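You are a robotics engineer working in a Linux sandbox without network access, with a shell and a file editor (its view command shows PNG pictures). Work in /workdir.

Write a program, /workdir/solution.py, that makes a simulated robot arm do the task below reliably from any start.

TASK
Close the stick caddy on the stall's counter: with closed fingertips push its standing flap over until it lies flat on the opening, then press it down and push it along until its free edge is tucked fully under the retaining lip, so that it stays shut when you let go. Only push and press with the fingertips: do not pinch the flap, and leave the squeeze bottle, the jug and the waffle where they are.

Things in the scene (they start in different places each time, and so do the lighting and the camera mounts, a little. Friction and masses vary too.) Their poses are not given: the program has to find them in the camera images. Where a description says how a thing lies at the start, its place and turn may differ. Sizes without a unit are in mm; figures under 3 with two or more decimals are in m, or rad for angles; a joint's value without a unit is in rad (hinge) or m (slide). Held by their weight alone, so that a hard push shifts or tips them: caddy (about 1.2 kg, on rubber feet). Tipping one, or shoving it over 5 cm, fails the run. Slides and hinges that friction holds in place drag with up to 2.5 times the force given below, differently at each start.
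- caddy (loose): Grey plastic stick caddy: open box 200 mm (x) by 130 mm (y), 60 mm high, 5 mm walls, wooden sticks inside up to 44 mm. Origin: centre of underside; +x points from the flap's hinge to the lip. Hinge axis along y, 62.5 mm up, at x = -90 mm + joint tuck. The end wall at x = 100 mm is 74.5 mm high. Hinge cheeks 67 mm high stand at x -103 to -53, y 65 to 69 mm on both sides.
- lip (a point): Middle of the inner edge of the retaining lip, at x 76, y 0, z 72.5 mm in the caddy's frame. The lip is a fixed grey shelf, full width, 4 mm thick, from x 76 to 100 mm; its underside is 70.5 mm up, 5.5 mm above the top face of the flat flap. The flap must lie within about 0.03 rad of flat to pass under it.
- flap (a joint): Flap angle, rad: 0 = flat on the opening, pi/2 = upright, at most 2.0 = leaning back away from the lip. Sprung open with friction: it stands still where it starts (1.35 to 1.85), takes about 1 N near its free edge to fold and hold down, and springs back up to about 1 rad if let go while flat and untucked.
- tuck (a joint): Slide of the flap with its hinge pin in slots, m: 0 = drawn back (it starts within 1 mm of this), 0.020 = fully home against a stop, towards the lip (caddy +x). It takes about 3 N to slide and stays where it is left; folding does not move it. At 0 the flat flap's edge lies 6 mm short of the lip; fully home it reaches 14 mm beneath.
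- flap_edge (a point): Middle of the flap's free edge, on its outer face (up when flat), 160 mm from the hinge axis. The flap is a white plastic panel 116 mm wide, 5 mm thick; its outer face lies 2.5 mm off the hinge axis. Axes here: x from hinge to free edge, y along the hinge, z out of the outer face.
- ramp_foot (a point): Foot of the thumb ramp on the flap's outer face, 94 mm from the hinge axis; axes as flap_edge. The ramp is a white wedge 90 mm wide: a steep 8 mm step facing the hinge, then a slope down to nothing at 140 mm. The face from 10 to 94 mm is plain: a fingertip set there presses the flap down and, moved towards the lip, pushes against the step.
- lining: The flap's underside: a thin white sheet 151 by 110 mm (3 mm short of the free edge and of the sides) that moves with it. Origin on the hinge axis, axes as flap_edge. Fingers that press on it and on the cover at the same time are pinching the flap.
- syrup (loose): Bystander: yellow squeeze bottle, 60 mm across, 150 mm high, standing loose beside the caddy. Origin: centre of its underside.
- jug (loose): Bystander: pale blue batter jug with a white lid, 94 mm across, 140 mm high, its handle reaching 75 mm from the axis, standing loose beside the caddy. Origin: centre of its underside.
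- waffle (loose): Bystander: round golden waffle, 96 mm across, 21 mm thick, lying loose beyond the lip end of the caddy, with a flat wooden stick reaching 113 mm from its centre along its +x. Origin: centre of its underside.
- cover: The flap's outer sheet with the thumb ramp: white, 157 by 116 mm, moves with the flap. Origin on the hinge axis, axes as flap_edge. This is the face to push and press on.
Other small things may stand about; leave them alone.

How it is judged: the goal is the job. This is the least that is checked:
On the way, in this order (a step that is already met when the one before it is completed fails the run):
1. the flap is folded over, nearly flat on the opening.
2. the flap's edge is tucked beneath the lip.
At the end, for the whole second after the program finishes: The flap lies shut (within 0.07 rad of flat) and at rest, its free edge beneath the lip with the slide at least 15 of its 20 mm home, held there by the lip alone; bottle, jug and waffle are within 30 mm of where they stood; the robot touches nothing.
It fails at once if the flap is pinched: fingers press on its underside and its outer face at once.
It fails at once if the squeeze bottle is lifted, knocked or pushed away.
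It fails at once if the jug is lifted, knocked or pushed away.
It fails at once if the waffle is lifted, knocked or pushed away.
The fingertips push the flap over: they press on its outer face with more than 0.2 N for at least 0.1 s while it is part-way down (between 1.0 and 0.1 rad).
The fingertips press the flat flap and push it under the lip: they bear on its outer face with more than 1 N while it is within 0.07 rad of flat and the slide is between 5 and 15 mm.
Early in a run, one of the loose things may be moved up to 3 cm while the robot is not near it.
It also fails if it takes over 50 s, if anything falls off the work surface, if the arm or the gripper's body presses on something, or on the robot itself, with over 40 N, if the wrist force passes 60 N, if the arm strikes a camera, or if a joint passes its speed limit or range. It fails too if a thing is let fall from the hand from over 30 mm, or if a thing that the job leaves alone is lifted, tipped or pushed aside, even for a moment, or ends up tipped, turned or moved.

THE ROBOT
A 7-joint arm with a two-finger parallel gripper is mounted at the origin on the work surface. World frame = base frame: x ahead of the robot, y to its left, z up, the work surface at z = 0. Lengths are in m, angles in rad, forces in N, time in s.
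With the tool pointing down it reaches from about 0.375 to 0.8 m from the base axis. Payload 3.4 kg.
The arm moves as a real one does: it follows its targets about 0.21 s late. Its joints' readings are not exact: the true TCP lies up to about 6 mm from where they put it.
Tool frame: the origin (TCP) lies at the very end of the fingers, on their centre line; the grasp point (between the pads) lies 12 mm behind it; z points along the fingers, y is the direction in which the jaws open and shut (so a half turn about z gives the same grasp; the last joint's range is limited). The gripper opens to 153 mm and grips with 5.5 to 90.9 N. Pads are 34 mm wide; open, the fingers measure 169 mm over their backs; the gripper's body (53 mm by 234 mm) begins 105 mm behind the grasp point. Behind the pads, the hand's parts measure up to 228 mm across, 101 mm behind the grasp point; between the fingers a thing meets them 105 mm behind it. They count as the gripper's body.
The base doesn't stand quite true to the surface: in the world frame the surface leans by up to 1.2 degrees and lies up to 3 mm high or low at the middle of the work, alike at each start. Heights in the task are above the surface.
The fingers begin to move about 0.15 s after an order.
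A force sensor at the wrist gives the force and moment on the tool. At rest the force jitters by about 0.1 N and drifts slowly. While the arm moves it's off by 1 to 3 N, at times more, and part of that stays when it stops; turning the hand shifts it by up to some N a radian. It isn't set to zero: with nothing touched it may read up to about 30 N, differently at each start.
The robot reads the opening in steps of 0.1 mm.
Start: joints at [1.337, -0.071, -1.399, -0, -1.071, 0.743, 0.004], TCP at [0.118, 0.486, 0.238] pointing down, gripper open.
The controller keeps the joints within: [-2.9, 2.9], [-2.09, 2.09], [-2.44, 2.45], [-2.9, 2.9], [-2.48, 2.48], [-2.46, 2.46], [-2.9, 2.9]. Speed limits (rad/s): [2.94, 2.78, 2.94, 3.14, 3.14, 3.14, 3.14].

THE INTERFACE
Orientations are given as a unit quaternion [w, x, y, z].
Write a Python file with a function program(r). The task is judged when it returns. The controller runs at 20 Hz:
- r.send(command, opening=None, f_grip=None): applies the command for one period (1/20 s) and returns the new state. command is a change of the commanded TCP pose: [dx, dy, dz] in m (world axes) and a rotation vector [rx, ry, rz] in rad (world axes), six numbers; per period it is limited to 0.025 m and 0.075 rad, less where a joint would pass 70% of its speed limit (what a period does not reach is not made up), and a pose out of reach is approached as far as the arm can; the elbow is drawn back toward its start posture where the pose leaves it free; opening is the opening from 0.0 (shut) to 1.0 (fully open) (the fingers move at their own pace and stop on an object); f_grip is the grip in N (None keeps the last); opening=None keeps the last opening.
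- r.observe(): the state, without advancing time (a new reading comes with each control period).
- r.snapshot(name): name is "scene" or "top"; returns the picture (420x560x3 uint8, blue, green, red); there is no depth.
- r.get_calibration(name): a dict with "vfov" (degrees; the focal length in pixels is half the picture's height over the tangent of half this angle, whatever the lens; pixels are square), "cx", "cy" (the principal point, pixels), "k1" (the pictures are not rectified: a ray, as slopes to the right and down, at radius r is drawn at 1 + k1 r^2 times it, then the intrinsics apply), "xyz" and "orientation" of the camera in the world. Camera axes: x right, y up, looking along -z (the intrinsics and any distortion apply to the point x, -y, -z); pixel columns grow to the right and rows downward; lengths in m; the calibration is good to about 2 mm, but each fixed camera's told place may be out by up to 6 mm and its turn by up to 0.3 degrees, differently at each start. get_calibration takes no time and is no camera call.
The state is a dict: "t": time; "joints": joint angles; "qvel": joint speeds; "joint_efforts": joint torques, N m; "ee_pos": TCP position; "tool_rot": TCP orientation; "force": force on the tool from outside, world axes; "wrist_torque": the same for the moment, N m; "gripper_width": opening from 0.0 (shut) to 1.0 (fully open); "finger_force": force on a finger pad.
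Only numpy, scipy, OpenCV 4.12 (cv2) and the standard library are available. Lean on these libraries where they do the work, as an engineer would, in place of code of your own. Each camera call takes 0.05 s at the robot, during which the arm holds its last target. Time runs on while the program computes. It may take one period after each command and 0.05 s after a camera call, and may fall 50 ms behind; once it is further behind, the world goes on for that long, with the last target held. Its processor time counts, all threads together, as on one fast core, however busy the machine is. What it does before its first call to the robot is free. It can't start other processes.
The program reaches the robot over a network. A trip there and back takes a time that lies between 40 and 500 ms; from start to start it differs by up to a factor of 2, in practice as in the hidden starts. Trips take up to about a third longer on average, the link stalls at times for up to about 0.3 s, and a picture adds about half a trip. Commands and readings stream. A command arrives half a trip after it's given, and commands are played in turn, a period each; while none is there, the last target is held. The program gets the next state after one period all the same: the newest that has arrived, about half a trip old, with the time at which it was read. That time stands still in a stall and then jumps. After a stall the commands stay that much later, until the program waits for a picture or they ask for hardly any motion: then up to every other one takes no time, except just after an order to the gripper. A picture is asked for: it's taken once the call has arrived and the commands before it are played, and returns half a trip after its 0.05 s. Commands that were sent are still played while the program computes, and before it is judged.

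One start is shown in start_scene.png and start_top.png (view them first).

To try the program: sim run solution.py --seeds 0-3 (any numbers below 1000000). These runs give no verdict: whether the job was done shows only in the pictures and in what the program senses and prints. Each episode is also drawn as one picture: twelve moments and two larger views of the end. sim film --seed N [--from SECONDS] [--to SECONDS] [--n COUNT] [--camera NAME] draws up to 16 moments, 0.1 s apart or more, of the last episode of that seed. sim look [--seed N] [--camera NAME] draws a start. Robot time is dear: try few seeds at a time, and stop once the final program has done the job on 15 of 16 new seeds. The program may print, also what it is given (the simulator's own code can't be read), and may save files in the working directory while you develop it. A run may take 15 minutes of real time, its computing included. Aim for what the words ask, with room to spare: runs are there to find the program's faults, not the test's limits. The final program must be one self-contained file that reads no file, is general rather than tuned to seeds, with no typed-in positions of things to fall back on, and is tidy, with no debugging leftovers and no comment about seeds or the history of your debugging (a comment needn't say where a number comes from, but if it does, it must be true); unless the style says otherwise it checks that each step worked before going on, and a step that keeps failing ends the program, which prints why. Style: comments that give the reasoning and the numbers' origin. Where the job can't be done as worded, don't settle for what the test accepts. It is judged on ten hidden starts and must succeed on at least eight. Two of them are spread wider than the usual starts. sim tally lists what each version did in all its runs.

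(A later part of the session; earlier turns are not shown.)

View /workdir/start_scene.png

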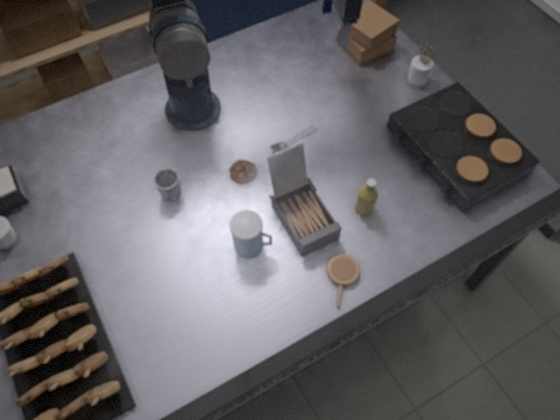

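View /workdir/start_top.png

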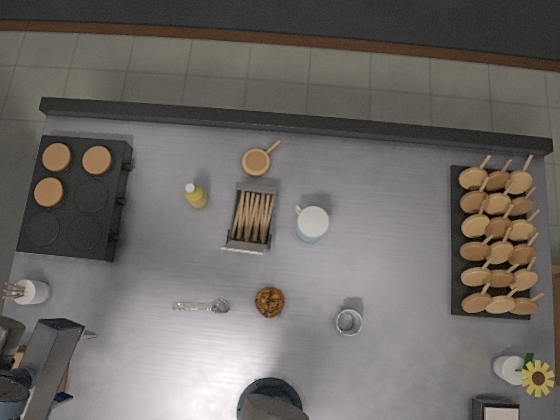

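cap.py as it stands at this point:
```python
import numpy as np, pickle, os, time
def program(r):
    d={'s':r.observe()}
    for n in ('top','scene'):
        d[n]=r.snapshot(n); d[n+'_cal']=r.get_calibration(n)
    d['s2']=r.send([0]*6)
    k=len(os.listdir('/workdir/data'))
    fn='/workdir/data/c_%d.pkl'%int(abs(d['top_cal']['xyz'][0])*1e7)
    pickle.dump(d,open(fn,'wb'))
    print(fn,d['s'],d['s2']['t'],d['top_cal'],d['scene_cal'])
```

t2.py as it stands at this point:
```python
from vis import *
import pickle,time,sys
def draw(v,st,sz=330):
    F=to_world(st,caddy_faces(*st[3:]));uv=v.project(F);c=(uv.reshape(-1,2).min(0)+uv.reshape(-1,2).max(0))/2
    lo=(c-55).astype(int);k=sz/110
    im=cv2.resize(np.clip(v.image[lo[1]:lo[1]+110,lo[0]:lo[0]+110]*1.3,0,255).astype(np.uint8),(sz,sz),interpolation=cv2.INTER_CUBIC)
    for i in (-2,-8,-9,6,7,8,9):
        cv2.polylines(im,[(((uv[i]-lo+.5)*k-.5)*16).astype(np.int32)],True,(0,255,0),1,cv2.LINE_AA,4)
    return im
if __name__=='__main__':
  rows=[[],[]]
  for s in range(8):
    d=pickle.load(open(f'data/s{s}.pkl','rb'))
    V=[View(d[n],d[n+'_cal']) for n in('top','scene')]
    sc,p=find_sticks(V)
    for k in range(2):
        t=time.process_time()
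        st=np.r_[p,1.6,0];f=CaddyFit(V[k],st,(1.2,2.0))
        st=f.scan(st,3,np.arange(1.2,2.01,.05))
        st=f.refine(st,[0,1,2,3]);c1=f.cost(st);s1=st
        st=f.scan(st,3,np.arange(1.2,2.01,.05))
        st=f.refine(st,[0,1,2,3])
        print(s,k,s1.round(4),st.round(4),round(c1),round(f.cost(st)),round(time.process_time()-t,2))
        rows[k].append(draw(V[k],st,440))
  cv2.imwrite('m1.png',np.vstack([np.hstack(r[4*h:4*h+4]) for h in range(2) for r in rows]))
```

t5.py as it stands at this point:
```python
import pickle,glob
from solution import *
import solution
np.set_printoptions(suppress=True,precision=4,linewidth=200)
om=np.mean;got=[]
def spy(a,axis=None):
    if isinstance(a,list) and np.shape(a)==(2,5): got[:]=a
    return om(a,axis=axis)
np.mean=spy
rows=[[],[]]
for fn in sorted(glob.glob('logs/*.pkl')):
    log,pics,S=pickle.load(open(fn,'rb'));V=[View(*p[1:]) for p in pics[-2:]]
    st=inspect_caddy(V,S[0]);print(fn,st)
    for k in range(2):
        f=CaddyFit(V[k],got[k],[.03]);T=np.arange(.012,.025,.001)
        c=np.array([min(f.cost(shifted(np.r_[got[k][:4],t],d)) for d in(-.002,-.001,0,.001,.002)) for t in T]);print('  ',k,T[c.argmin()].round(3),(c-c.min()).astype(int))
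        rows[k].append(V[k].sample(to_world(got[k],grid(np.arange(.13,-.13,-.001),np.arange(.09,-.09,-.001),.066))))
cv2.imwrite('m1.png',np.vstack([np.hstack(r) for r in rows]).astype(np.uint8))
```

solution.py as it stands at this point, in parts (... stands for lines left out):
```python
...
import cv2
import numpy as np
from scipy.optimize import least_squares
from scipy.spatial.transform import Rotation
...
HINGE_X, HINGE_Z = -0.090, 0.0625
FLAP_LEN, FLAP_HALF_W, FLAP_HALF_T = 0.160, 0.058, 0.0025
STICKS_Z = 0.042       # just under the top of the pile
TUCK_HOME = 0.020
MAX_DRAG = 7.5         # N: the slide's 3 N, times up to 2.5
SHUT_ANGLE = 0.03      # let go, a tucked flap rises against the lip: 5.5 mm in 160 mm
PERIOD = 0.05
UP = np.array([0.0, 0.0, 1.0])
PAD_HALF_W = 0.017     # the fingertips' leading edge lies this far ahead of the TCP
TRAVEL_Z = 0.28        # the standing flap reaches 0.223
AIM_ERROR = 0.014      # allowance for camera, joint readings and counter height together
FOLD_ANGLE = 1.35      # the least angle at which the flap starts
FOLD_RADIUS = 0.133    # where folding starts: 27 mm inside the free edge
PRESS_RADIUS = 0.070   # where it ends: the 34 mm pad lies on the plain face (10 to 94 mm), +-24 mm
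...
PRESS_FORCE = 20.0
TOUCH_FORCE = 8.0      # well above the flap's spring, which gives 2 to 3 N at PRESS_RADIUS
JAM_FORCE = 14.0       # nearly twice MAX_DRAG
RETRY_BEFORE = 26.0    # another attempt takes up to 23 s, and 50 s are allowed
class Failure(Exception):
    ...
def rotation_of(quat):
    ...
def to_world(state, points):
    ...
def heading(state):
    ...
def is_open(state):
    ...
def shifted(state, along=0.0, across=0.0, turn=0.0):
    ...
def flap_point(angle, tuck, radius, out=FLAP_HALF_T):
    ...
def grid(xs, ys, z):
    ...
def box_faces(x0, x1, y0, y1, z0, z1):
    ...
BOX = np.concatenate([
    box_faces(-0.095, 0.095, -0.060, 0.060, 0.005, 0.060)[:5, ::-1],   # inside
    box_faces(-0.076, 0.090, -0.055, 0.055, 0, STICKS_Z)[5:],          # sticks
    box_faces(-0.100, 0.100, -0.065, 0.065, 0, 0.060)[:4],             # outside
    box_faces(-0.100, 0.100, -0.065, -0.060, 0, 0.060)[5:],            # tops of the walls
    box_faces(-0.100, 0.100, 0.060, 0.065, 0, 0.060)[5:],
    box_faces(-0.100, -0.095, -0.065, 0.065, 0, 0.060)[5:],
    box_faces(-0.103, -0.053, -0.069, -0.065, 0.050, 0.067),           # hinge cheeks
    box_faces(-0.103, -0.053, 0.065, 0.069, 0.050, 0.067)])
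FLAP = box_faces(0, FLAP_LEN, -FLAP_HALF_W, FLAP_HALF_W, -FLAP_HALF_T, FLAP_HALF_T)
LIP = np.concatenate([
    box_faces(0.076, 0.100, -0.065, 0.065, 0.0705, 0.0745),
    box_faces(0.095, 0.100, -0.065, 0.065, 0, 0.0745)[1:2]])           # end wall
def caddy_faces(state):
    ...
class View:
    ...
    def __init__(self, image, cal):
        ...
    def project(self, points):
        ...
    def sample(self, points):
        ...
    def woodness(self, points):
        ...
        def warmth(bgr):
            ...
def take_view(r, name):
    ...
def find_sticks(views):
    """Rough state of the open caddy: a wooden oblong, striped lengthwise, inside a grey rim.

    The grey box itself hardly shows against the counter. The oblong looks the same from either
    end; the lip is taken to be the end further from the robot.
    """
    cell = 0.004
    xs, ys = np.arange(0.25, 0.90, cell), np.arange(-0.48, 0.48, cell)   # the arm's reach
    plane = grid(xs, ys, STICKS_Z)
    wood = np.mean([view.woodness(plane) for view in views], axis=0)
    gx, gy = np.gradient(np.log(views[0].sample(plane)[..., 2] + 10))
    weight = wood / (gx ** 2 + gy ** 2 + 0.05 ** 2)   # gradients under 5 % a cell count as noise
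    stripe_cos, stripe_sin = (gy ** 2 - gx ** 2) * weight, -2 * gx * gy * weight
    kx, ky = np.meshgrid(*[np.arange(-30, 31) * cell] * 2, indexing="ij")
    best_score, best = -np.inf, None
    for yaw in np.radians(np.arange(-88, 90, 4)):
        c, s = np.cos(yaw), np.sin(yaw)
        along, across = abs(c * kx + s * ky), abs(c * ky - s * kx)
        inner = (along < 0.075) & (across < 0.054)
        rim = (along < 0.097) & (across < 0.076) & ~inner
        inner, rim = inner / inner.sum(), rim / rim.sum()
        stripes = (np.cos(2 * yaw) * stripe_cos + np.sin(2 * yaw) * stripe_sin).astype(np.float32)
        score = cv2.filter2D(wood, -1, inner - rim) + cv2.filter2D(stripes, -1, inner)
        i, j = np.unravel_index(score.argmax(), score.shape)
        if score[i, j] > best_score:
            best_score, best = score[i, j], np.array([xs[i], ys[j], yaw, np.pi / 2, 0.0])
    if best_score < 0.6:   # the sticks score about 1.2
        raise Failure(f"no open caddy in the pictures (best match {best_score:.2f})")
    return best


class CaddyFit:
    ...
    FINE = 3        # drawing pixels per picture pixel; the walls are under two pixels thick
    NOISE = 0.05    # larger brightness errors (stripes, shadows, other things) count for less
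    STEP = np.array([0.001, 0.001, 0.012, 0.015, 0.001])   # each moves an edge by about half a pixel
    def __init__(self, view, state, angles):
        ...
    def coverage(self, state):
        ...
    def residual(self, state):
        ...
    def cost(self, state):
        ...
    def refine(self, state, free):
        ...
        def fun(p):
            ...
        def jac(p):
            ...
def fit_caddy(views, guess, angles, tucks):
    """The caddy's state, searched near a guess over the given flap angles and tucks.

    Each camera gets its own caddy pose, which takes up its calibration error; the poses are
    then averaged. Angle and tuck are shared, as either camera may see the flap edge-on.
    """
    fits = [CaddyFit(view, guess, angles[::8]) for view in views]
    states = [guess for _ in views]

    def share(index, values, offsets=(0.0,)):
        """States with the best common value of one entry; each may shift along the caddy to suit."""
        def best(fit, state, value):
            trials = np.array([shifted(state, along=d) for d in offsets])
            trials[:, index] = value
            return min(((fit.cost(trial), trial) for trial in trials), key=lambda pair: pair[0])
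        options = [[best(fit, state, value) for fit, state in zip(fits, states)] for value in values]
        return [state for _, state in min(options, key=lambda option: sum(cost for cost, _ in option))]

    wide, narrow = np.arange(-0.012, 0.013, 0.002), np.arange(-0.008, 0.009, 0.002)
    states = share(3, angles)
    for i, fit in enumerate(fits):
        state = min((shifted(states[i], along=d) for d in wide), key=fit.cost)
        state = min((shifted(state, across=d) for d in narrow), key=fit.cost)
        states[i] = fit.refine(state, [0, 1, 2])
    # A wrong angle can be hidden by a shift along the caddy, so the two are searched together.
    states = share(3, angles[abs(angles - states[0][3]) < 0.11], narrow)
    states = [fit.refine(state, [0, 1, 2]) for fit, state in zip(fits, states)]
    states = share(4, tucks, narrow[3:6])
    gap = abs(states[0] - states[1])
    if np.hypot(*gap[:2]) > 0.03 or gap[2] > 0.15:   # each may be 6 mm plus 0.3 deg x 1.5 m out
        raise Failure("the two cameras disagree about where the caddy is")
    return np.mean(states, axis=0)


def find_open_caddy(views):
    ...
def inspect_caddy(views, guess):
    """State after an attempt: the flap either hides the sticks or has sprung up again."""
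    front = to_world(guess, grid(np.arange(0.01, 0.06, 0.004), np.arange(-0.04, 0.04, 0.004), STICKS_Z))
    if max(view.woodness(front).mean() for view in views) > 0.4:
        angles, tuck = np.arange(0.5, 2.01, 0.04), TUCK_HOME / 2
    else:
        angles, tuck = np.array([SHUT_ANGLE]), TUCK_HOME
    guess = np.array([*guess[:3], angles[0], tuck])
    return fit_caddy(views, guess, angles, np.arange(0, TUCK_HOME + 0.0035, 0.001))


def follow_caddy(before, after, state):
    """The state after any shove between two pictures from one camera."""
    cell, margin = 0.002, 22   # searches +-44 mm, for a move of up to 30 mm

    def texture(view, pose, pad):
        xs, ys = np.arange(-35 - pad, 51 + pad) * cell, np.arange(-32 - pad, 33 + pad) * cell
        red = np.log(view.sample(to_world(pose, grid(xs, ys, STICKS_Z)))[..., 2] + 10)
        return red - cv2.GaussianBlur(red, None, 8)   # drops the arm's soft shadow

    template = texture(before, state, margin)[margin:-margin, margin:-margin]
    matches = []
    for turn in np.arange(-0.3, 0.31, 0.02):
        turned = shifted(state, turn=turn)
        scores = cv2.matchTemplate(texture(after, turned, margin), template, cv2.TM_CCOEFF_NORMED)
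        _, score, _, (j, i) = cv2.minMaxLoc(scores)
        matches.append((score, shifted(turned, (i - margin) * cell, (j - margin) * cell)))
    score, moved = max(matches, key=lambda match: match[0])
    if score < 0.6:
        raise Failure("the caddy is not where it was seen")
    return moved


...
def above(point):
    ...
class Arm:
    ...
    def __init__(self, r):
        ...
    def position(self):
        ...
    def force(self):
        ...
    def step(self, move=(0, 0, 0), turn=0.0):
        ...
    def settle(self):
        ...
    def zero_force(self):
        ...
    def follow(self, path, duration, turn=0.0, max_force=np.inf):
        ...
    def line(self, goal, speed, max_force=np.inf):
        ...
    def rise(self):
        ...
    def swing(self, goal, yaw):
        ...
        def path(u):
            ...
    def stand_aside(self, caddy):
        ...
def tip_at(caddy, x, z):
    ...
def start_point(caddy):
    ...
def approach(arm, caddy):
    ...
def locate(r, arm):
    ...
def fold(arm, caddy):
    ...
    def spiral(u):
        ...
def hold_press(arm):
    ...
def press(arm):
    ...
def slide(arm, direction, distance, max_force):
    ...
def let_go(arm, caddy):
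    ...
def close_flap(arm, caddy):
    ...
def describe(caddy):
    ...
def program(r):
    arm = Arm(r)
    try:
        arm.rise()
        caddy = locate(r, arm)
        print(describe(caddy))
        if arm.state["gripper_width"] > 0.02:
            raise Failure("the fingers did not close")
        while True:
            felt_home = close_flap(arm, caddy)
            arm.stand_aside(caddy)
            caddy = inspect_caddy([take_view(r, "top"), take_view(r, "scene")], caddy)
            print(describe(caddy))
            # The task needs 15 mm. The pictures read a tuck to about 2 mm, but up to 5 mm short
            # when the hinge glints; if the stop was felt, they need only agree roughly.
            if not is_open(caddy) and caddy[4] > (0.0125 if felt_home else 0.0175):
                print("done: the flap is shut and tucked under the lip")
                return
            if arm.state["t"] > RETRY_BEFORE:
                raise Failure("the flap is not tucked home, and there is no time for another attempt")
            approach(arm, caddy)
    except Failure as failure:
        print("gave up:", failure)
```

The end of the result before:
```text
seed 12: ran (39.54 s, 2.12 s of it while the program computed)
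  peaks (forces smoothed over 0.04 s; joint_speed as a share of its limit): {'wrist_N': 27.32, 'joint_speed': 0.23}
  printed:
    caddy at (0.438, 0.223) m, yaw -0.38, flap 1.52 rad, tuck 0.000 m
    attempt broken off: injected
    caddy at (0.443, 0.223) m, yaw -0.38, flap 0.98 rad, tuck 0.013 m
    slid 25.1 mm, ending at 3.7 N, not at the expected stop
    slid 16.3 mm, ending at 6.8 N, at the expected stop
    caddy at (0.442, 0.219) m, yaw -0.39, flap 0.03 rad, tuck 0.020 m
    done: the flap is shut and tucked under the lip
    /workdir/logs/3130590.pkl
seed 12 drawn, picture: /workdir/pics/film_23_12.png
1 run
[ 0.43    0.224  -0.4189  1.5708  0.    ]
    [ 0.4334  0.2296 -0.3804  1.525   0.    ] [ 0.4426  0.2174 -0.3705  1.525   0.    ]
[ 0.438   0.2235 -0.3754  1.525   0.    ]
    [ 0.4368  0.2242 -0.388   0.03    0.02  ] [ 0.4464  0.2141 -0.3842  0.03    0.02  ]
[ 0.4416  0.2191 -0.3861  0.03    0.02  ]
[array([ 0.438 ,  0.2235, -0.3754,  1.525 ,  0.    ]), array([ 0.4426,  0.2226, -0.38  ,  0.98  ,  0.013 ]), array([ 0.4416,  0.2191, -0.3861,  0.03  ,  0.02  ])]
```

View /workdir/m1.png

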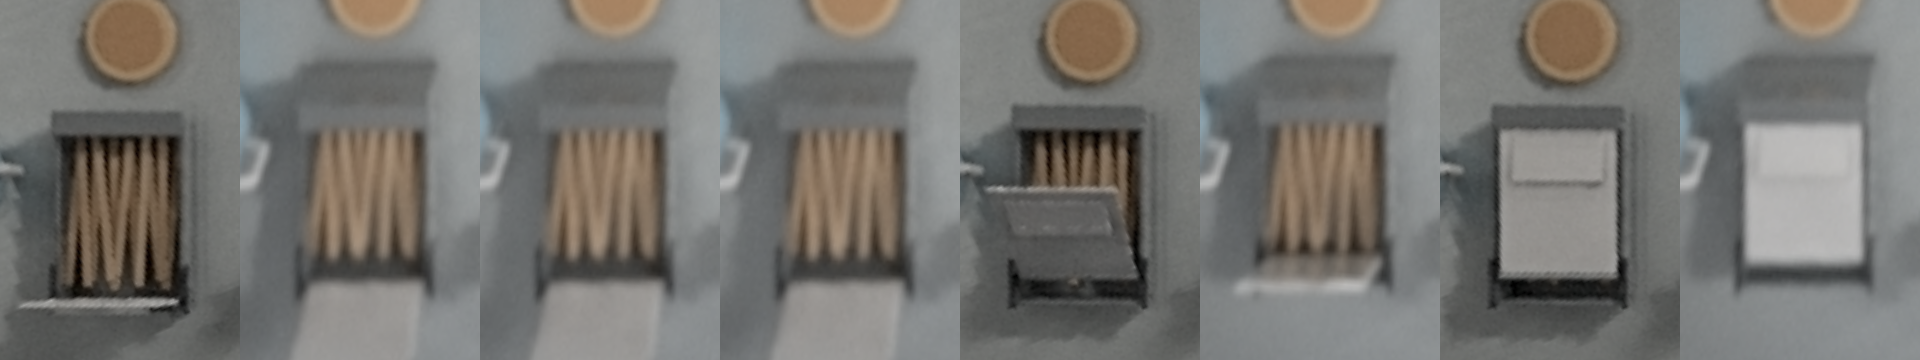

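```bash
cd /workdir; cat > t7.py <<'E'
import pickle,glob,numpy as np
src=open('solution.py').read().replace("    if score < 0.6:","    print('  follow %.2f'%score,end='')\n    if score < 0.6:").replace("    if best_score < 0.6:","    print('  sticks %.2f'%best_score,end='')\n    if best_score < 0.6:")
exec(src)
np.set_printoptions(suppress=True,precision=3)
rng=np.random.default_rng(0)
for fn in sorted(glob.glob('logs/*.pkl')):
    if '3156409' in fn: continue
    log,pics,S=pickle.load(open(fn,'rb'));V=[View(*p[1:]) for p in pics];st=S[0]
    find_sticks(V[:2]);follow_caddy(V[1],V[2],st)
    if pics[3][0]=='scene': follow_caddy(V[1],V[3],st)
    front=to_world(st,grid(np.arange(0.01,0.06,0.004),np.arange(-0.04,0.04,0.004),STICKS_Z))
    print('  wood open',np.array([v.woodness(front).mean() for v in V[:2]]),'shut',np.array([v.woodness(front).mean() for v in V[-2:]]),end='')
    # turn and shift the world under the cameras: a wider start
    a=np.sign(st[2])*rng.uniform(.3,.6);d=np.r_[rng.uniform(-.06,.06,2),0];Rz=Rotation.from_euler('z',a).as_matrix();c=np.r_[st[:2],0]
    for v in V[:2]: v.xyz=Rz@(v.xyz-c)+c+d;v.axes=Rz@v.axes
    e=find_open_caddy(V[:2]);print('  err',e[:4]-st[:4]-np.r_[d[:2],a,0])
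E
python3 t7.py; sed -n '1,50p;300,560p' solution.py
```

```text
  sticks 1.19  follow 0.99  wood open [1.    0.931] shut [0. 0.]  sticks 1.26  err [ 0.    -0.     0.005  0.   ]
  sticks 1.29  follow 0.97  wood open [0.998 0.976] shut [0. 0.]  sticks 1.31  err [-0.  0.  0.  0.]
  sticks 1.26  follow 0.97  wood open [1. 1.] shut [0. 0.]  sticks 1.30  err [0.002 0.001 0.015 0.   ]
  sticks 1.32  follow 0.98  wood open [1. 1.] shut [0.097 0.077]  sticks 1.39  err [ 0.    -0.    -0.009  0.   ]
  sticks 1.28  follow 0.97  wood open [1. 1.] shut [0. 0.]  sticks 1.26  err [-0.    -0.    -0.005  0.   ]
  sticks 1.38  follow 0.99  wood open [1.    0.982] shut [0. 0.]  sticks 1.38  err [-0.     0.     0.007  0.   ]
  sticks 1.03  follow 0.99  wood open [1.    0.956] shut [0. 0.]  sticks 1.09  err [-0.    -0.     0.002  0.   ]
  sticks 1.36  follow 0.99  follow 0.99  wood open [1.    0.975] shut [0. 0.]  sticks 1.44  err [-0.    -0.    -0.004  0.025]
  sticks 1.27  follow 0.99  wood open [1. 1.] shut [0. 0.]  sticks 1.33  err [-0.     0.001  0.004  0.   ]
  sticks 1.31  follow 0.99  wood open [1.    0.956] shut [0. 0.]  sticks 1.30  err [ 0.    -0.     0.011  0.   ]
  sticks 1.14  follow 0.99  wood open [1. 1.] shut [0. 0.]  sticks 1.18  err [ 0.    -0.001  0.008  0.   ]
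"""Close the stick caddy: fold its flap with closed fingertips, press it flat, slide it under the lip.

The cameras give the caddy's pose and the flap's angle to about a centimetre. That is enough to
fold the flap; its flat height and the end of its slide are found by touch. A last look checks
the result.

The hand points straight down throughout, with the jaws' axis along the hinge. The fingertips go
no lower than the flat flap (65 mm) and the hand widens only 113 mm above them, so it clears the
tallest bystander (150 mm) wherever that stands.
"""
import cv2
import numpy as np
from scipy.optimize import least_squares
from scipy.spatial.transform import Rotation

cv2.setNumThreads(1)

# The caddy, from the task description (m and rad, in the caddy's frame).
HINGE_X, HINGE_Z = -0.090, 0.0625
FLAP_LEN, FLAP_HALF_W, FLAP_HALF_T = 0.160, 0.058, 0.0025
STICKS_Z = 0.042       # just under the top of the pile
TUCK_HOME = 0.020
MAX_DRAG = 7.5         # N: the slide's 3 N, times up to 2.5
SHUT_ANGLE = 0.03      # let go, a tucked flap rises against the lip: 5.5 mm in 160 mm

PERIOD = 0.05
UP = np.array([0.0, 0.0, 1.0])
PAD_HALF_W = 0.017     # the fingertips' leading edge lies this far ahead of the TCP
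TRAVEL_Z = 0.28        # the standing flap reaches 0.223
AIM_ERROR = 0.014      # allowance for camera, joint readings and counter height together
FOLD_ANGLE = 1.35      # the least angle at which the flap starts
FOLD_RADIUS = 0.133    # where folding starts: 27 mm inside the free edge
PRESS_RADIUS = 0.070   # where it ends: the 34 mm pad lies on the plain face (10 to 94 mm), +-24 mm

# The caddy skids at about 0.37 of its weight plus the press (measured), so a light press would let
# the slide's drag shove it. 20 N raises that limit to about 12 N, and lets the pads' friction
# (measured: about 0.9) carry the flap along even before they reach the ramp's step.
PRESS_FORCE = 20.0
TOUCH_FORCE = 8.0      # well above the flap's spring, which gives 2 to 3 N at PRESS_RADIUS
JAM_FORCE = 14.0       # nearly twice MAX_DRAG

RETRY_BEFORE = 26.0    # another attempt takes up to 23 s, and 50 s are allowed


class Failure(Exception):
    """A step did not work."""


# ---------------------------------------------------------------- geometry
# A caddy "state" is the array [x, y, yaw, flap angle, tuck].
        return red - cv2.GaussianBlur(red, None, 8)   # drops the arm's soft shadow

    template = texture(before, state, margin)[margin:-margin, margin:-margin]
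    matches = []
    for turn in np.arange(-0.3, 0.31, 0.02):
        turned = shifted(state, turn=turn)
        scores = cv2.matchTemplate(texture(after, turned, margin), template, cv2.TM_CCOEFF_NORMED)
        _, score, _, (j, i) = cv2.minMaxLoc(scores)
        matches.append((score, shifted(turned, (i - margin) * cell, (j - margin) * cell)))
    score, moved = max(matches, key=lambda match: match[0])
    if score < 0.6:
        raise Failure("the caddy is not where it was seen")
    return moved


# ---------------------------------------------------------------- moving

def above(point):
    return np.array([point[0], point[1], TRAVEL_Z])


class Arm:
    """Keeps the commanded pose: fingers shut and pointing down, turned by `yaw`."""

    def __init__(self, r):
        self.r = r
        self.state = r.observe()
        self.target = np.array(self.state["ee_pos"])
        tool_x = rotation_of(self.state["tool_rot"]).apply([1, 0, 0])
        self.yaw = np.arctan2(-tool_x[1], -tool_x[0])
        self.bias = np.array(self.state["force"])

    @property
    def position(self):
        return np.asarray(self.state["ee_pos"])

    @property
    def force(self):
        return self.state["force"] - self.bias

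    def step(self, move=(0, 0, 0), turn=0.0):
        self.target = self.target + move
        self.yaw += turn
        self.state = self.r.send([*move, 0, 0, turn], opening=0.0, f_grip=40)

    def settle(self):
        """Wait until the arm has caught up, and check that it has."""
        for _ in range(50):
            self.step()
            if np.linalg.norm(self.position - self.target) < 0.003:
                return
        raise Failure(f"the arm did not reach {self.target.round(3)}")

    def zero_force(self):
        readings = []
        for _ in range(6):
            self.step()
            readings.append(self.state["force"])
        self.bias = np.mean(readings[2:], axis=0)

    def follow(self, path, duration, turn=0.0, max_force=np.inf):
        """Run along path(u), u from 0 to 1, starting and ending at rest."""
        us = (1 - np.cos(np.linspace(0, np.pi, int(duration / PERIOD) + 1))) / 2
        for u, du in zip(us[1:], np.diff(us)):
            self.step(path(u) - self.target, turn * du)
            if np.linalg.norm(self.force) > max_force:
                raise Failure(f"unexpected contact at {self.position.round(3)}")

    def line(self, goal, speed, max_force=np.inf):
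        start = self.target
        duration = 0.3 + np.linalg.norm(goal - start) / speed
        self.follow(lambda u: start + u * (goal - start), duration, max_force=max_force)

    def rise(self):
        self.line(above(self.target), 0.22)

    def swing(self, goal, yaw):
        """Travel in an arc about the base, so as to keep away from it.

        The mean speeds (0.25 m/s, 0.7 rad/s) peak 1.57 times higher, inside the controller's
        limits (0.5 m/s, 1.5 rad/s), so that no part of a command is lost.
        """
        a, b = (np.array([np.hypot(p[0], p[1]), np.arctan2(p[1], p[0]), p[2]]) for p in (self.target, goal))

        def path(u):
            radius, bearing, z = a + u * (b - a)
            return np.array([radius * np.cos(bearing), radius * np.sin(bearing), z])

        duration = 0.3 + max(np.linalg.norm(goal - self.target) / 0.25, abs(yaw - self.yaw) / 0.7)
        self.follow(path, duration, yaw - self.yaw)
        self.settle()

    def stand_aside(self, caddy):
        """Go far enough round the base to give both cameras a clear view of the caddy."""
        bearing = np.arctan2(caddy[1], caddy[0]) + 0.75
        self.rise()
        self.swing(above([0.45 * np.cos(bearing), 0.45 * np.sin(bearing)]), self.yaw + 0.4)


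# ---------------------------------------------------------------- the job

def tip_at(caddy, x, z):
    """TCP position that puts the fingertips' leading edge at (x, z) in the caddy's frame."""
    return to_world(caddy, [x - PAD_HALF_W, 0, z])


def start_point(caddy):
    """Where an attempt starts: clear behind a standing flap, or just above a flat one."""
    angle, tuck = caddy[3:]
    if not is_open(caddy):
        x, z = flap_point(0, tuck, PRESS_RADIUS)
        return tip_at(caddy, x, z + AIM_ERROR)
    # Either the free edge or the 8 mm ramp stands out furthest, depending on the lean.
    back = min(flap_point(angle, tuck, FLAP_LEN)[0], flap_point(angle, tuck, 0.094, 0.0105)[0])
    _, z = flap_point(min(angle, FOLD_ANGLE), tuck, FOLD_RADIUS)
    return tip_at(caddy, back - 2 * AIM_ERROR, z)


def approach(arm, caddy):
    arm.swing(above(start_point(caddy)), caddy[2])
    arm.line(start_point(caddy), 0.15, JAM_FORCE)


def locate(r, arm):
    """Find the caddy and bring the fingertips behind its flap.

    The caddy may be shoved while the hand is away, so it is checked again before and after the
    descent. That uses the scene camera, as the arm then hides it from the top one.
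    """
    for _ in range(3):
        views = [take_view(r, "top"), take_view(r, "scene")]
        try:
            seen = find_open_caddy(views)
        except Failure as failure:
            print("looking again:", failure)
            continue
        try:
            arm.swing(above(start_point(seen)), seen[2])
            approach(arm, follow_caddy(views[1], take_view(r, "scene"), seen))
            return follow_caddy(views[1], take_view(r, "scene"), seen)
        except Failure as failure:
            print("looking again:", failure)
            arm.stand_aside(seen)
    raise Failure("could not find and approach the caddy in three tries")


def fold(arm, caddy):
    """Push the flap over until it is 0.2 rad (AIM_ERROR at the fingertips) short of flat.

    The fingertips spiral in from near the free edge, where the flap is lightest, to the plain
    face. Rubbing towards the hinge keeps the slide back, so that the edge misses the lip.
    """
    tuck = caddy[4]
    first, last = min(caddy[3], FOLD_ANGLE), AIM_ERROR / PRESS_RADIUS
    arm.line(tip_at(caddy, *flap_point(first, tuck, FOLD_RADIUS)), 0.10, JAM_FORCE)

    def spiral(u):
        angle, radius = first + u * (last - first), FOLD_RADIUS + u * (PRESS_RADIUS - FOLD_RADIUS)
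        return tip_at(caddy, *flap_point(angle, tuck, radius))

    arm.follow(spiral, 2.5, max_force=PRESS_FORCE)


def hold_press(arm):
    """Vertical step towards PRESS_FORCE.

    The arm yields about 1 mm to 5.5 N (measured), so this gain gives a time constant near 1 s,
    slow enough for the lag of arm and link.
    """
    return UP * np.clip((arm.force[2] - PRESS_FORCE) * 1e-5, -2e-4, 2e-4)


def press(arm):
    """Lower the fingertips at 8 mm/s until the flap is on its stop, then build up the press.

    The target never leads the measured height by over 4 mm, which bounds the force however late
    the readings are.
    """
    floor = HINGE_Z + FLAP_HALF_T - 1.5 * AIM_ERROR
    for _ in range(160):
        if arm.force[2] > TOUCH_FORCE or arm.position[2] < floor:
            break
        lead = arm.position[2] - arm.target[2]
        arm.step(-UP * np.clip(0.004 - lead, 0, 0.008 * PERIOD))
    if arm.force[2] <= TOUCH_FORCE:
        raise Failure("the fingertips did not meet the flat flap")
    for count in range(60):
        arm.step(hold_press(arm))
        if count >= 8 and abs(arm.force[2] - PRESS_FORCE) < 4:
            return
    raise Failure("the press on the flap did not settle")


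def slide(arm, direction, distance, max_force):
    """Drag the pressed flap to the stop expected `distance` away; returns whether it was felt there.

    The stop shows as a force 2 N above the slide's drag so far. The last 4 mm are taken at half
    speed, and the push ends 5 mm past the expected stop in any case, so as not to shove the caddy.
    """
    start, drags = arm.position, []
    for _ in range(200):
        travel, force = (arm.position - start) @ direction, -arm.force @ direction
        near_end = travel > distance - 0.004
        if travel > 0.002 and not near_end:
            drags.append(force)
        at_stop = near_end and force > np.median(drags or MAX_DRAG) + 2
        if at_stop or force > max_force or travel > distance + 0.005:
            break
        arm.step(direction * (0.004 if near_end else 0.008) * PERIOD + hold_press(arm))
    print(f"slid {travel * 1000:.1f} mm, ending at {force:.1f} N, {'at' if at_stop else 'not at'} the expected stop")
    return at_stop


def let_go(arm, caddy):
    """Lift off the flap and withdraw towards the hinge.

    The push is taken off while lifting, all but 1 mm, so as not to draw the flap back. An untucked
    flap follows the fingertips up, and its ramp would wedge against fingers that rose straight and
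    shove the caddy: they leave at 45 degrees or flatter, until they are 20 mm from the hinge.
    """
    forward = heading(caddy)
    lead = max((arm.target - arm.position) @ forward - 0.001, 0)
    arm.line(arm.target - forward * lead + UP * 0.012, 0.05)
    back = max((arm.target - tip_at(caddy, HINGE_X + 0.020, 0)) @ forward, 0)
    arm.line(arm.target - forward * back + UP * min(back, 0.07), 0.15)


def close_flap(arm, caddy):
    """One attempt, from near the start point; returns whether the slide's home stop was felt."""
    forward, tuck, felt_home = heading(caddy), caddy[4], False
    try:
        arm.line(start_point(caddy), 0.10, JAM_FORCE)
        arm.settle()
        arm.zero_force()
        if is_open(caddy):
            fold(arm, caddy)
        press(arm)
        if is_open(caddy) and tuck > 0.004:
            # From 6 mm of tuck on, the folded edge lands on top of the lip: draw it back first.
            # A standing flap's tuck is hard to see, so pull all the way, until just over the drag.
            slide(arm, -forward, TUCK_HOME, MAX_DRAG + 2.5)
            tuck = 0.0
        felt_home = slide(arm, forward, TUCK_HOME - tuck, JAM_FORCE)
    except Failure as failure:
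        print("attempt broken off:", failure)
    let_go(arm, caddy)
    return felt_home


def describe(caddy):
    return "caddy at ({:.3f}, {:.3f}) m, yaw {:.2f}, flap {:.2f} rad, tuck {:.3f} m".format(*caddy)


def program(r):
    arm = Arm(r)
    try:
        arm.rise()
        caddy = locate(r, arm)
        print(describe(caddy))
        if arm.state["gripper_width"] > 0.02:
            raise Failure("the fingers did not close")
```

```bash
cd /workdir; python3 - <<'E'
s=open('solution.py').read()
def rep(a,b):
    global s
    assert s.count(a)==1,a
    s=s.replace(a,b)
rep("FOLD_RADIUS = 0.133    # where folding starts: 27 mm inside the free edge","FOLD_RADIUS = 0.120    # where folding starts: 27 mm below the edge of a flap leaning fully back")
rep("for view in views) > 0.4:","for view in views) > 0.5:")
rep("The cameras give the caddy's pose and the flap's angle to about a centimetre. That is enough to\nfold the flap; its flat height and the end of its slide are found by touch. A last look checks\nthe result.","The cameras place the caddy and its flap to about a centimetre. That is enough to fold the flap;\nits flat height and the end of its slide are found by touch. A last look checks the result.")
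open('solution.py','w').write(s)
E
sim run solution.py --seeds 100-107 | tee f1.txt | grep -v drawn
cat > ends.py <<'E'
import re,sys,cv2,numpy as np
T=[]
for s,f in re.findall(r'seed (\d+) drawn, picture: (\S+)',open(sys.argv[1]).read()):
    im=cv2.imread(f);a=cv2.resize(im[45:175,85:235],(300,260),interpolation=cv2.INTER_CUBIC)
    t=np.hstack([a,im[675+90:675+350,770:1070],im[675+110:675+370,140:460]]);cv2.putText(t,s,(5,20),0,.7,(0,255,255),2);T.append(t)
cv2.imwrite('m1.png',np.vstack([np.hstack(T[i:i+2]) for i in range(0,len(T),2)]))
E
python3 ends.py f1.txt
```

View /workdir/m1.png

```text
seed 100: stopped at 6.27 s: the force at the wrist passed 60 N (6.27 s, 0.97 s of it while the program computed)
  peaks (forces smoothed over 0.04 s; joint_speed as a share of its limit): {'wrist_N': 63.32, 'joint_speed': 0.2}
  printed:
    looking again: unexpected contact at [0.427 0.077 0.209]
seed 101: ran (24.37 s, 1.66 s of it while the program computed)
  peaks (forces smoothed over 0.04 s; joint_speed as a share of its limit): {'wrist_N': 26.6, 'joint_speed': 0.29}
  printed:
    caddy at (0.555, -0.146) m, yaw 0.11, flap 1.50 rad, tuck 0.000 m
    slid 19.2 mm, ending at 8.3 N, at the expected stop
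    caddy at (0.554, -0.146) m, yaw 0.11, flap 0.03 rad, tuck 0.019 m
    done: the flap is shut and tucked under the lip
seed 102: ran (22.79 s, 1.32 s of it while the program computed)
  peaks (forces smoothed over 0.04 s; joint_speed as a share of its limit): {'wrist_N': 26.21, 'joint_speed': 0.23}
  printed:
    caddy at (0.541, 0.141) m, yaw -0.25, flap 1.70 rad, tuck 0.000 m
    slid 19.7 mm, ending at 8.8 N, at the expected stop
    caddy at (0.540, 0.140) m, yaw -0.24, flap 0.03 rad, tuck 0.020 m
    done: the flap is shut and tucked under the lip
seed 103: ran (25.96 s, 1.61 s of it while the program computed)
  peaks (forces smoothed over 0.04 s; joint_speed as a share of its limit): {'wrist_N': 28.34, 'joint_speed': 0.3}
  printed:
    caddy at (0.572, -0.113) m, yaw 0.43, flap 1.90 rad, tuck 0.000 m
    slid 20.0 mm, ending at 9.6 N, at the expected stop
    caddy at (0.571, -0.113) m, yaw 0.43, flap 0.03 rad, tuck 0.020 m
    done: the flap is shut and tucked under the lip
seed 104: ran (23.41 s, 1.38 s of it while the program computed)
  peaks (forces smoothed over 0.04 s; joint_speed as a share of its limit): {'wrist_N': 27.58, 'joint_speed': 0.24}
  printed:
    caddy at (0.520, 0.099) m, yaw -0.46, flap 1.52 rad, tuck 0.000 m
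    slid 19.4 mm, ending at 8.8 N, at the expected stop
    caddy at (0.520, 0.098) m, yaw -0.45, flap 0.03 rad, tuck 0.020 m
    done: the flap is shut and tucked under the lip
seed 105: ran (25.02 s, 1.36 s of it while the program computed)
  peaks (forces smoothed over 0.04 s; joint_speed as a share of its limit): {'wrist_N': 25.12, 'joint_speed': 0.27}
  printed:
    caddy at (0.527, 0.064) m, yaw -0.00, flap 1.55 rad, tuck 0.000 m
    slid 19.9 mm, ending at 9.3 N, at the expected stop
    caddy at (0.527, 0.063) m, yaw 0.01, flap 0.03 rad, tuck 0.019 m
    done: the flap is shut and tucked under the lip
seed 106: ran (25.42 s, 1.48 s of it while the program computed)
  peaks (forces smoothed over 0.04 s; joint_speed as a share of its limit): {'wrist_N': 28.65, 'joint_speed': 0.32}
  printed:
    caddy at (0.485, -0.243) m, yaw -0.06, flap 1.82 rad, tuck 0.000 m
    slid 20.0 mm, ending at 9.4 N, at the expected stop
    caddy at (0.486, -0.240) m, yaw -0.04, flap 0.03 rad, tuck 0.019 m
    done: the flap is shut and tucked under the lip
seed 107: ran (23.83 s, 1.43 s of it while the program computed)
  peaks (forces smoothed over 0.04 s; joint_speed as a share of its limit): {'wrist_N': 27.71, 'joint_speed': 0.29}
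  printed:
    caddy at (0.514, -0.023) m, yaw 0.27, flap 1.57 rad, tuck 0.000 m
    slid 20.1 mm, ending at 10.2 N, at the expected stop
    caddy at (0.517, -0.022) m, yaw 0.28, flap 0.03 rad, tuck 0.015 m
    done: the flap is shut and tucked under the lip
8 run
```

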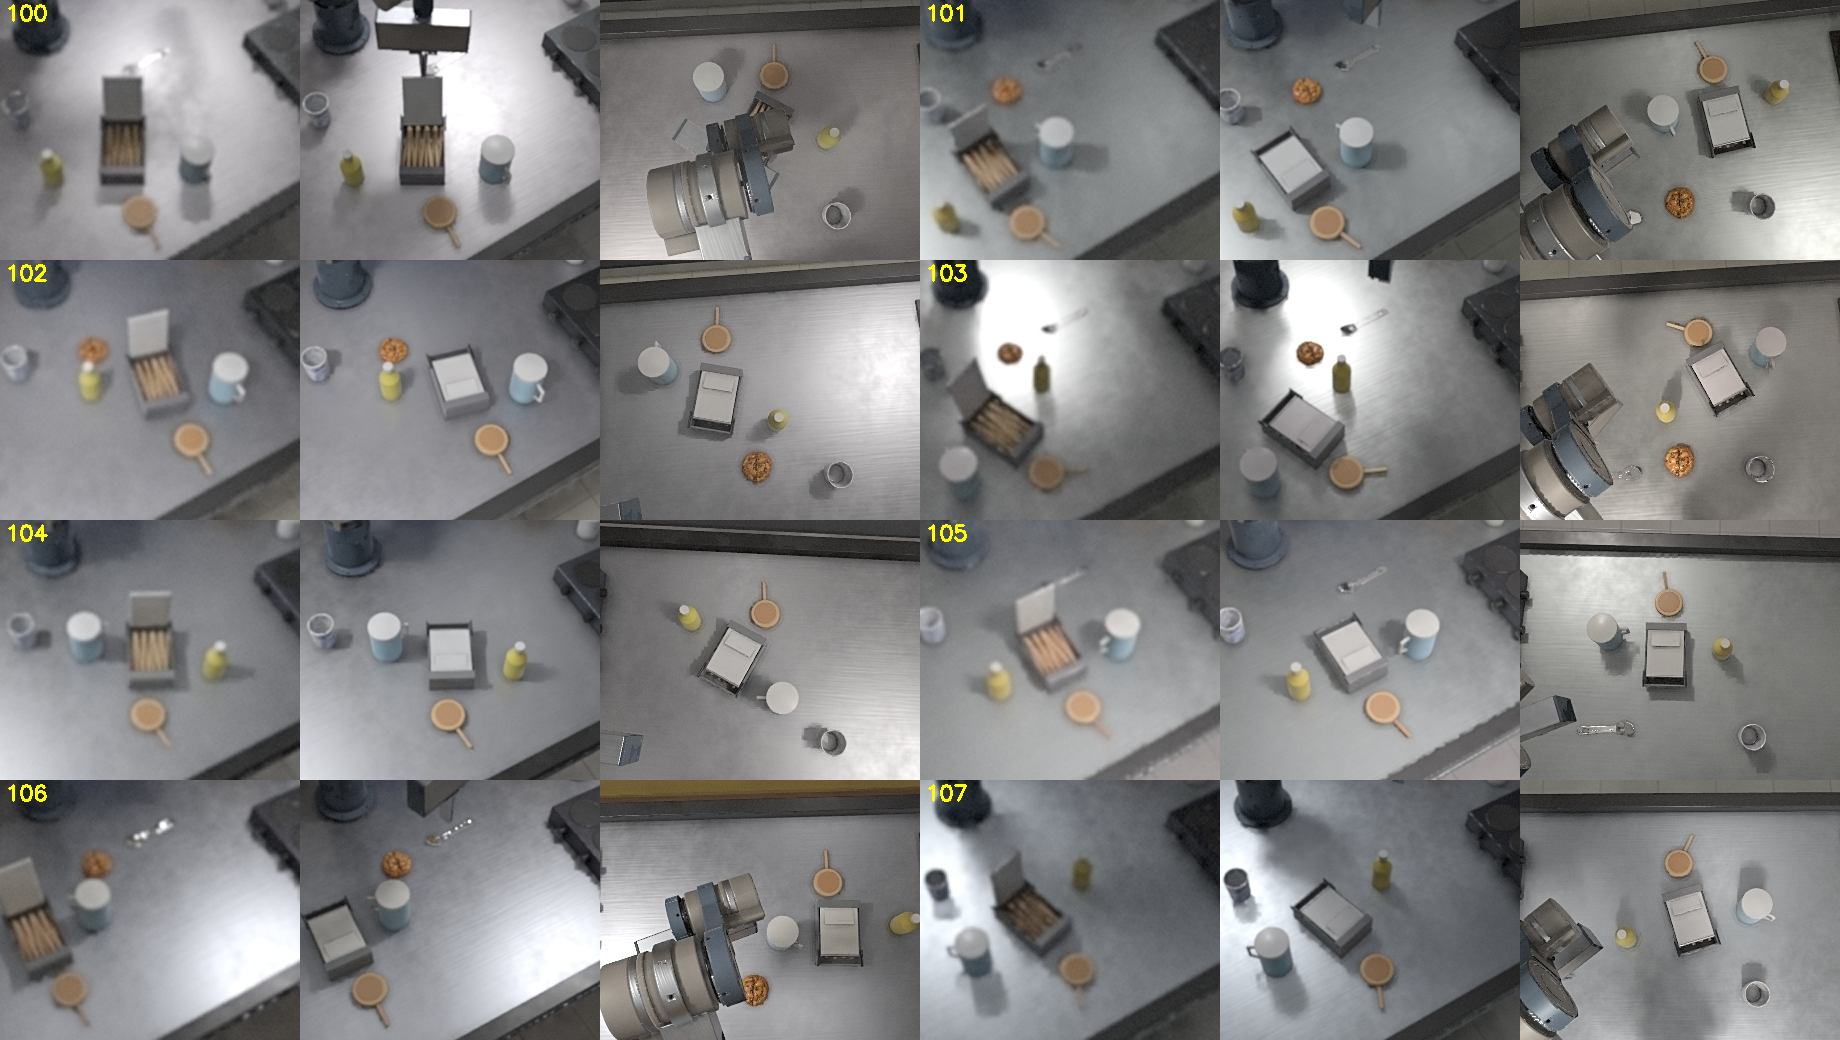

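```bash
cd /workdir; sim film --seed 100 --from 4.5 --to 6.3 --n 8; sim run cap.py --seeds 100 | grep pkl | cut -c1-50; mv data/c_*.pkl data/s100.pkl
cat > t8.py <<'E'
import pickle
from solution import *
from t2 import draw
np.set_printoptions(suppress=True,precision=4,linewidth=200)
om=np.mean;got=[]
def spy(a,axis=None):
    if isinstance(a,list) and np.shape(a)==(2,5): got[:]=a;print('   ',a[0],a[1])
    return om(a,axis=axis)
np.mean=spy
d=pickle.load(open('data/s100.pkl','rb'));V=[View(d[n],d[n+'_cal']) for n in('top','scene')]
g=find_sticks(V);print(g);print(find_open_caddy(V))
A=np.arange(1.2,2.01,.025)
for k in range(2):
  f=CaddyFit(V[k],g,A[::8])
  for st in(g,got[k]):
    c=np.array([f.cost(np.r_[st[:3],a,0]) for a in A]);print(k,A[c.argmin()],int(c.min()),(c-c.min()).astype(int))
cv2.imwrite('m1.png',np.hstack([draw(V[k],got[k],660) for k in range(2)]))
E
python3 t8.py
```

View /workdir/m1.png

```text
picture: /workdir/pics/part_1_100.png
    /workdir/data/c_3208201.pkl {'t': 0.0, 'joints
[ 0.554  -0.004  -0.6283  1.5708  0.    ]
    [ 0.5534 -0.0101 -0.5918  1.65    0.    ] [ 0.5589 -0.0005 -0.5568  1.65    0.    ]
[ 0.5561 -0.0053 -0.5743  1.65    0.    ]
0 1.5999999999999985 7402 [688 648 626 589 563 521 479 433 386 350 313 276 242 215 168  88   0  97  63  69  70  58   9  43  30  44 136 135 176 214 212 195 185]
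0 1.8249999999999977 6650 [1126 1055 1003  978  965  916  869  830  771  722  685  645  603  559  519  488  371  222  150  156  158  164  161   73  132    0   99  216  205  281  309  297  271]
1 1.5999999999999985 5583 [ 147  150  162  156  146  142  130  112  104  102   99   80   64   39   18    6    0   56  151  234  225  185  138  148  259  402  608  780 1009 1158 1298 1396 1496]
1 1.7999999999999978 3981 [ 421  434  435  438  441  439  435  435  431  430  415  403  394  376  362  342  314  307  337  385  397  329  222   91    0   34  213  456  672  884  991 1124 1227]
```

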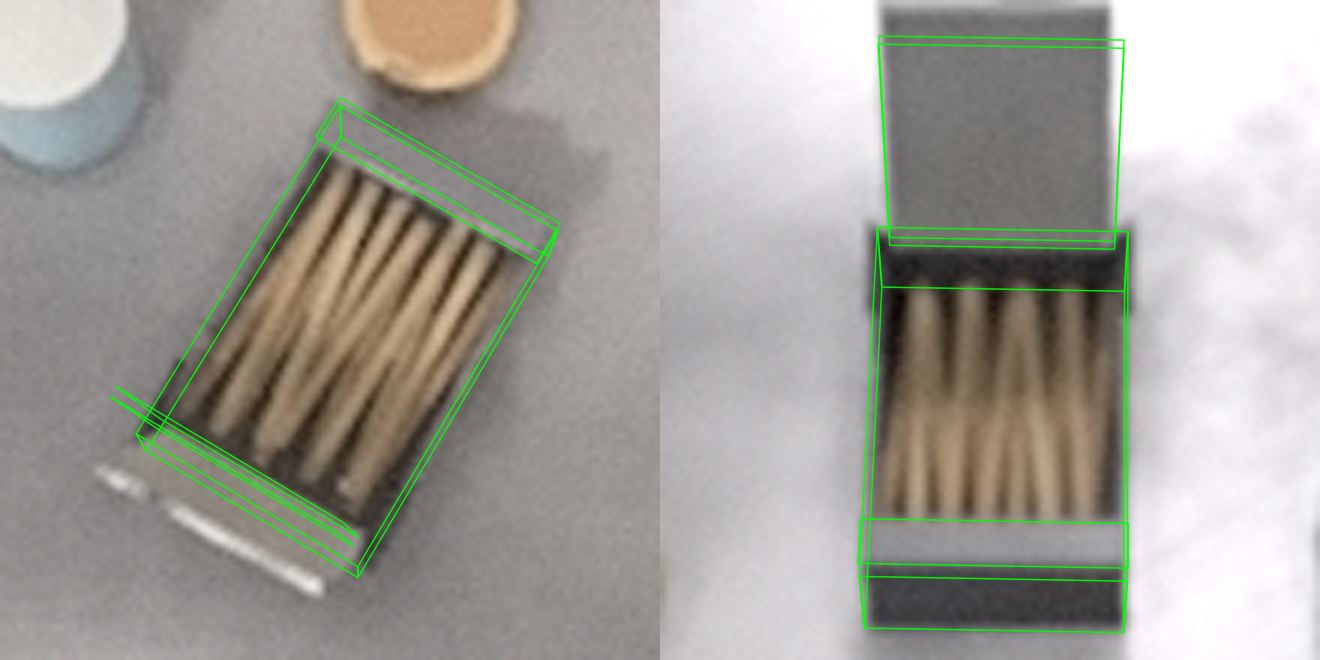

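```bash
cd /workdir; python3 - <<'E'
s=open('solution.py').read()
def rep(a,b):
    global s
    assert s.count(a)==1,a
    s=s.replace(a,b)
i=s.index("    states = share(3, angles)\n");j=s.index("    # A wrong angle can be hidden")
s=s[:i]+'''    for _ in range(2):   # the first angle is chosen at a rough pose, and may be far out
        states = share(3, angles)
        for i, fit in enumerate(fits):
            state = min((shifted(states[i], along=d) for d in wide), key=fit.cost)
            state = min((shifted(state, across=d) for d in narrow), key=fit.cost)
            states[i] = fit.refine(state, [0, 1, 2])
'''+s[j:]
rep("FOLD_ANGLE = 1.35      # the least angle at which the flap starts\n","")
rep("SHUT_ANGLE = 0.03 ","MIN_START, MAX_START = 1.35, 1.85   # the flap's angle at the start\nSHUT_ANGLE = 0.03 ")
s=s.replace("FOLD_ANGLE","MIN_START")
rep("""    # Either the free edge or the 8 mm ramp stands out furthest, depending on the lean.
    back = min(flap_point(angle, tuck, FLAP_LEN)[0], flap_point(angle, tuck, 0.094, 0.0105)[0])
""","""    # Coming down on the free edge would be a hard knock, so allow for the furthest lean even if
    # the pictures show less.
    back, _ = flap_point(max(angle, MAX_START), 0, FLAP_LEN)
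""")
rep("RETRY_BEFORE = 26.0    # another attempt takes up to 23 s, and 50 s are allowed","TIME_LIMIT = 50.0\nFULL_ATTEMPT, PUSH_ATTEMPT = 23.0, 15.0   # seconds needed, with and without folding")
rep("""arm.state["t"] > RETRY_BEFORE:""","""arm.state["t"] + (FULL_ATTEMPT if is_open(caddy) else PUSH_ATTEMPT) > TIME_LIMIT:""")
rep("FOLD_RADIUS)), 0.10, JAM_FORCE)","FOLD_RADIUS)), 0.12, JAM_FORCE)")
open('solution.py','w').write(s)
E
python3 t8.py | head -3
cat > t9.py <<'E'
import pickle,glob,time
from solution import *
np.set_printoptions(suppress=True,precision=3)
rng=np.random.default_rng(1)
sets=[(f,[View(*p[1:]) for p in pickle.load(open(f,'rb'))[1][:2]]) for f in sorted(glob.glob('logs/*.pkl'))]
for k in (2,100):
    d=pickle.load(open(f'data/s{k}.pkl','rb'));sets.append((k,[View(d[n],d[n+'_cal']) for n in('top','scene')]))
for f,V in sets:
    t=time.process_time();st=find_open_caddy(V);t=time.process_time()-t
    E=np.array([fit_caddy(V,np.r_[st[:3]+rng.uniform(-1,1,3)*[.01,.005,.08],1.57,0],np.arange(1.2,2.01,.025),[0.])-st for _ in range(4)])
    print(f,st,round(t,2),abs(E).max(0)[:4])
E
OMP_NUM_THREADS=1 python3 t9.py
cat solution.py > ex3.py; cat >> ex3.py <<'E'
def program(r):
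    a=Arm(r);a.rise()
    for rad,y in((.30,0),(.25,0),(.25,.9),(.25,-.9)):
        a.swing(np.array([rad*np.cos(.9),rad*np.sin(.9),.18]),.9+y);a.zero_force.__func__
        for i in range(6):a.step()
        print(rad,y,(a.position-a.target).round(4),a.force.round(1),a.state['joints'].round(2))
E
sim run ex3.py --seeds 100
```

```text
[ 0.554  -0.004  -0.6283  1.5708  0.    ]
    [ 0.553  -0.01   -0.5802  1.825   0.    ] [ 0.5582 -0.0008 -0.5519  1.825   0.    ]
[ 0.5556 -0.0054 -0.566   1.825   0.    ]
logs/2895679.pkl [ 0.478  0.13  -0.334  1.5    0.   ] 1.08 [0.    0.    0.004 0.   ]
logs/3005183.pkl [ 0.578 -0.087 -0.157  1.85   0.   ] 1.06 [0.004 0.    0.016 0.2  ]
logs/3008548.pkl [ 0.589 -0.117 -0.42   1.575  0.   ] 0.9 [0.    0.001 0.016 0.   ]
logs/3042584.pkl [0.573 0.053 0.342 1.775 0.   ] 1.02 [0.001 0.    0.005 0.   ]
logs/3048374.pkl [0.503 0.115 0.551 1.525 0.   ] 1.16 [0.    0.    0.003 0.   ]
logs/3051893.pkl [ 0.59  -0.088 -0.589  1.75   0.   ] 1.09 [0.    0.    0.007 0.   ]
logs/3081736.pkl [ 0.52   0.166 -0.258  1.375  0.   ] 0.99 [0.001 0.    0.007 0.   ]
logs/3130590.pkl [ 0.438  0.223 -0.375  1.525  0.   ] 1.06 [0.    0.    0.006 0.05 ]
logs/3156409.pkl [ 0.488  0.018 -0.561  1.425  0.   ] 0.83 [0.001 0.001 0.025 0.   ]
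logs/3193055.pkl [ 0.552 -0.029  0.328  1.725  0.   ] 1.16 [0.    0.    0.005 0.   ]
logs/3211462.pkl [ 0.58   0.002 -0.523  1.65   0.   ] 0.96 [0.    0.    0.025 0.   ]
logs/3310133.pkl [ 0.496 -0.171  0.088  1.4    0.   ] 1.1 [0.002 0.001 0.017 0.025]
2 [ 0.538  0.042 -0.497  1.625  0.   ] 0.98 [0.001 0.001 0.014 0.025]
100 [ 0.556 -0.005 -0.566  1.825  0.   ] 1.03 [0.001 0.001 0.02  0.025]
seed 100: ran (9.97 s)
  peaks (forces smoothed over 0.04 s; joint_speed as a share of its limit): {'wrist_N': 1.3, 'joint_speed': 0.31}
  printed:
    0.3 0 [-0.      0.0009  0.0007] [-0.2  0.2  0.2] [ 0.91 -0.67 -1.94  0.   -1.36  0.51  0.01]
    0.25 0 [0.0002 0.0005 0.0005] [0.1 0.2 0.3] [ 0.91 -0.83 -2.02  0.   -1.47  0.49  0.01]
    0.25 0.9 [0.0001 0.0004 0.0006] [-0.   0.1 -0. ] [ 0.91 -0.83 -2.01 -0.   -1.47  0.49 -0.89]
    0.25 -0.9 [0.0001 0.0004 0.0007] [-0.4  0.3  0.2] [ 0.91 -0.83 -2.01 -0.   -1.47  0.48  0.91]
seed 100 drawn, picture: /workdir/pics/film_33_100.png
1 run
```

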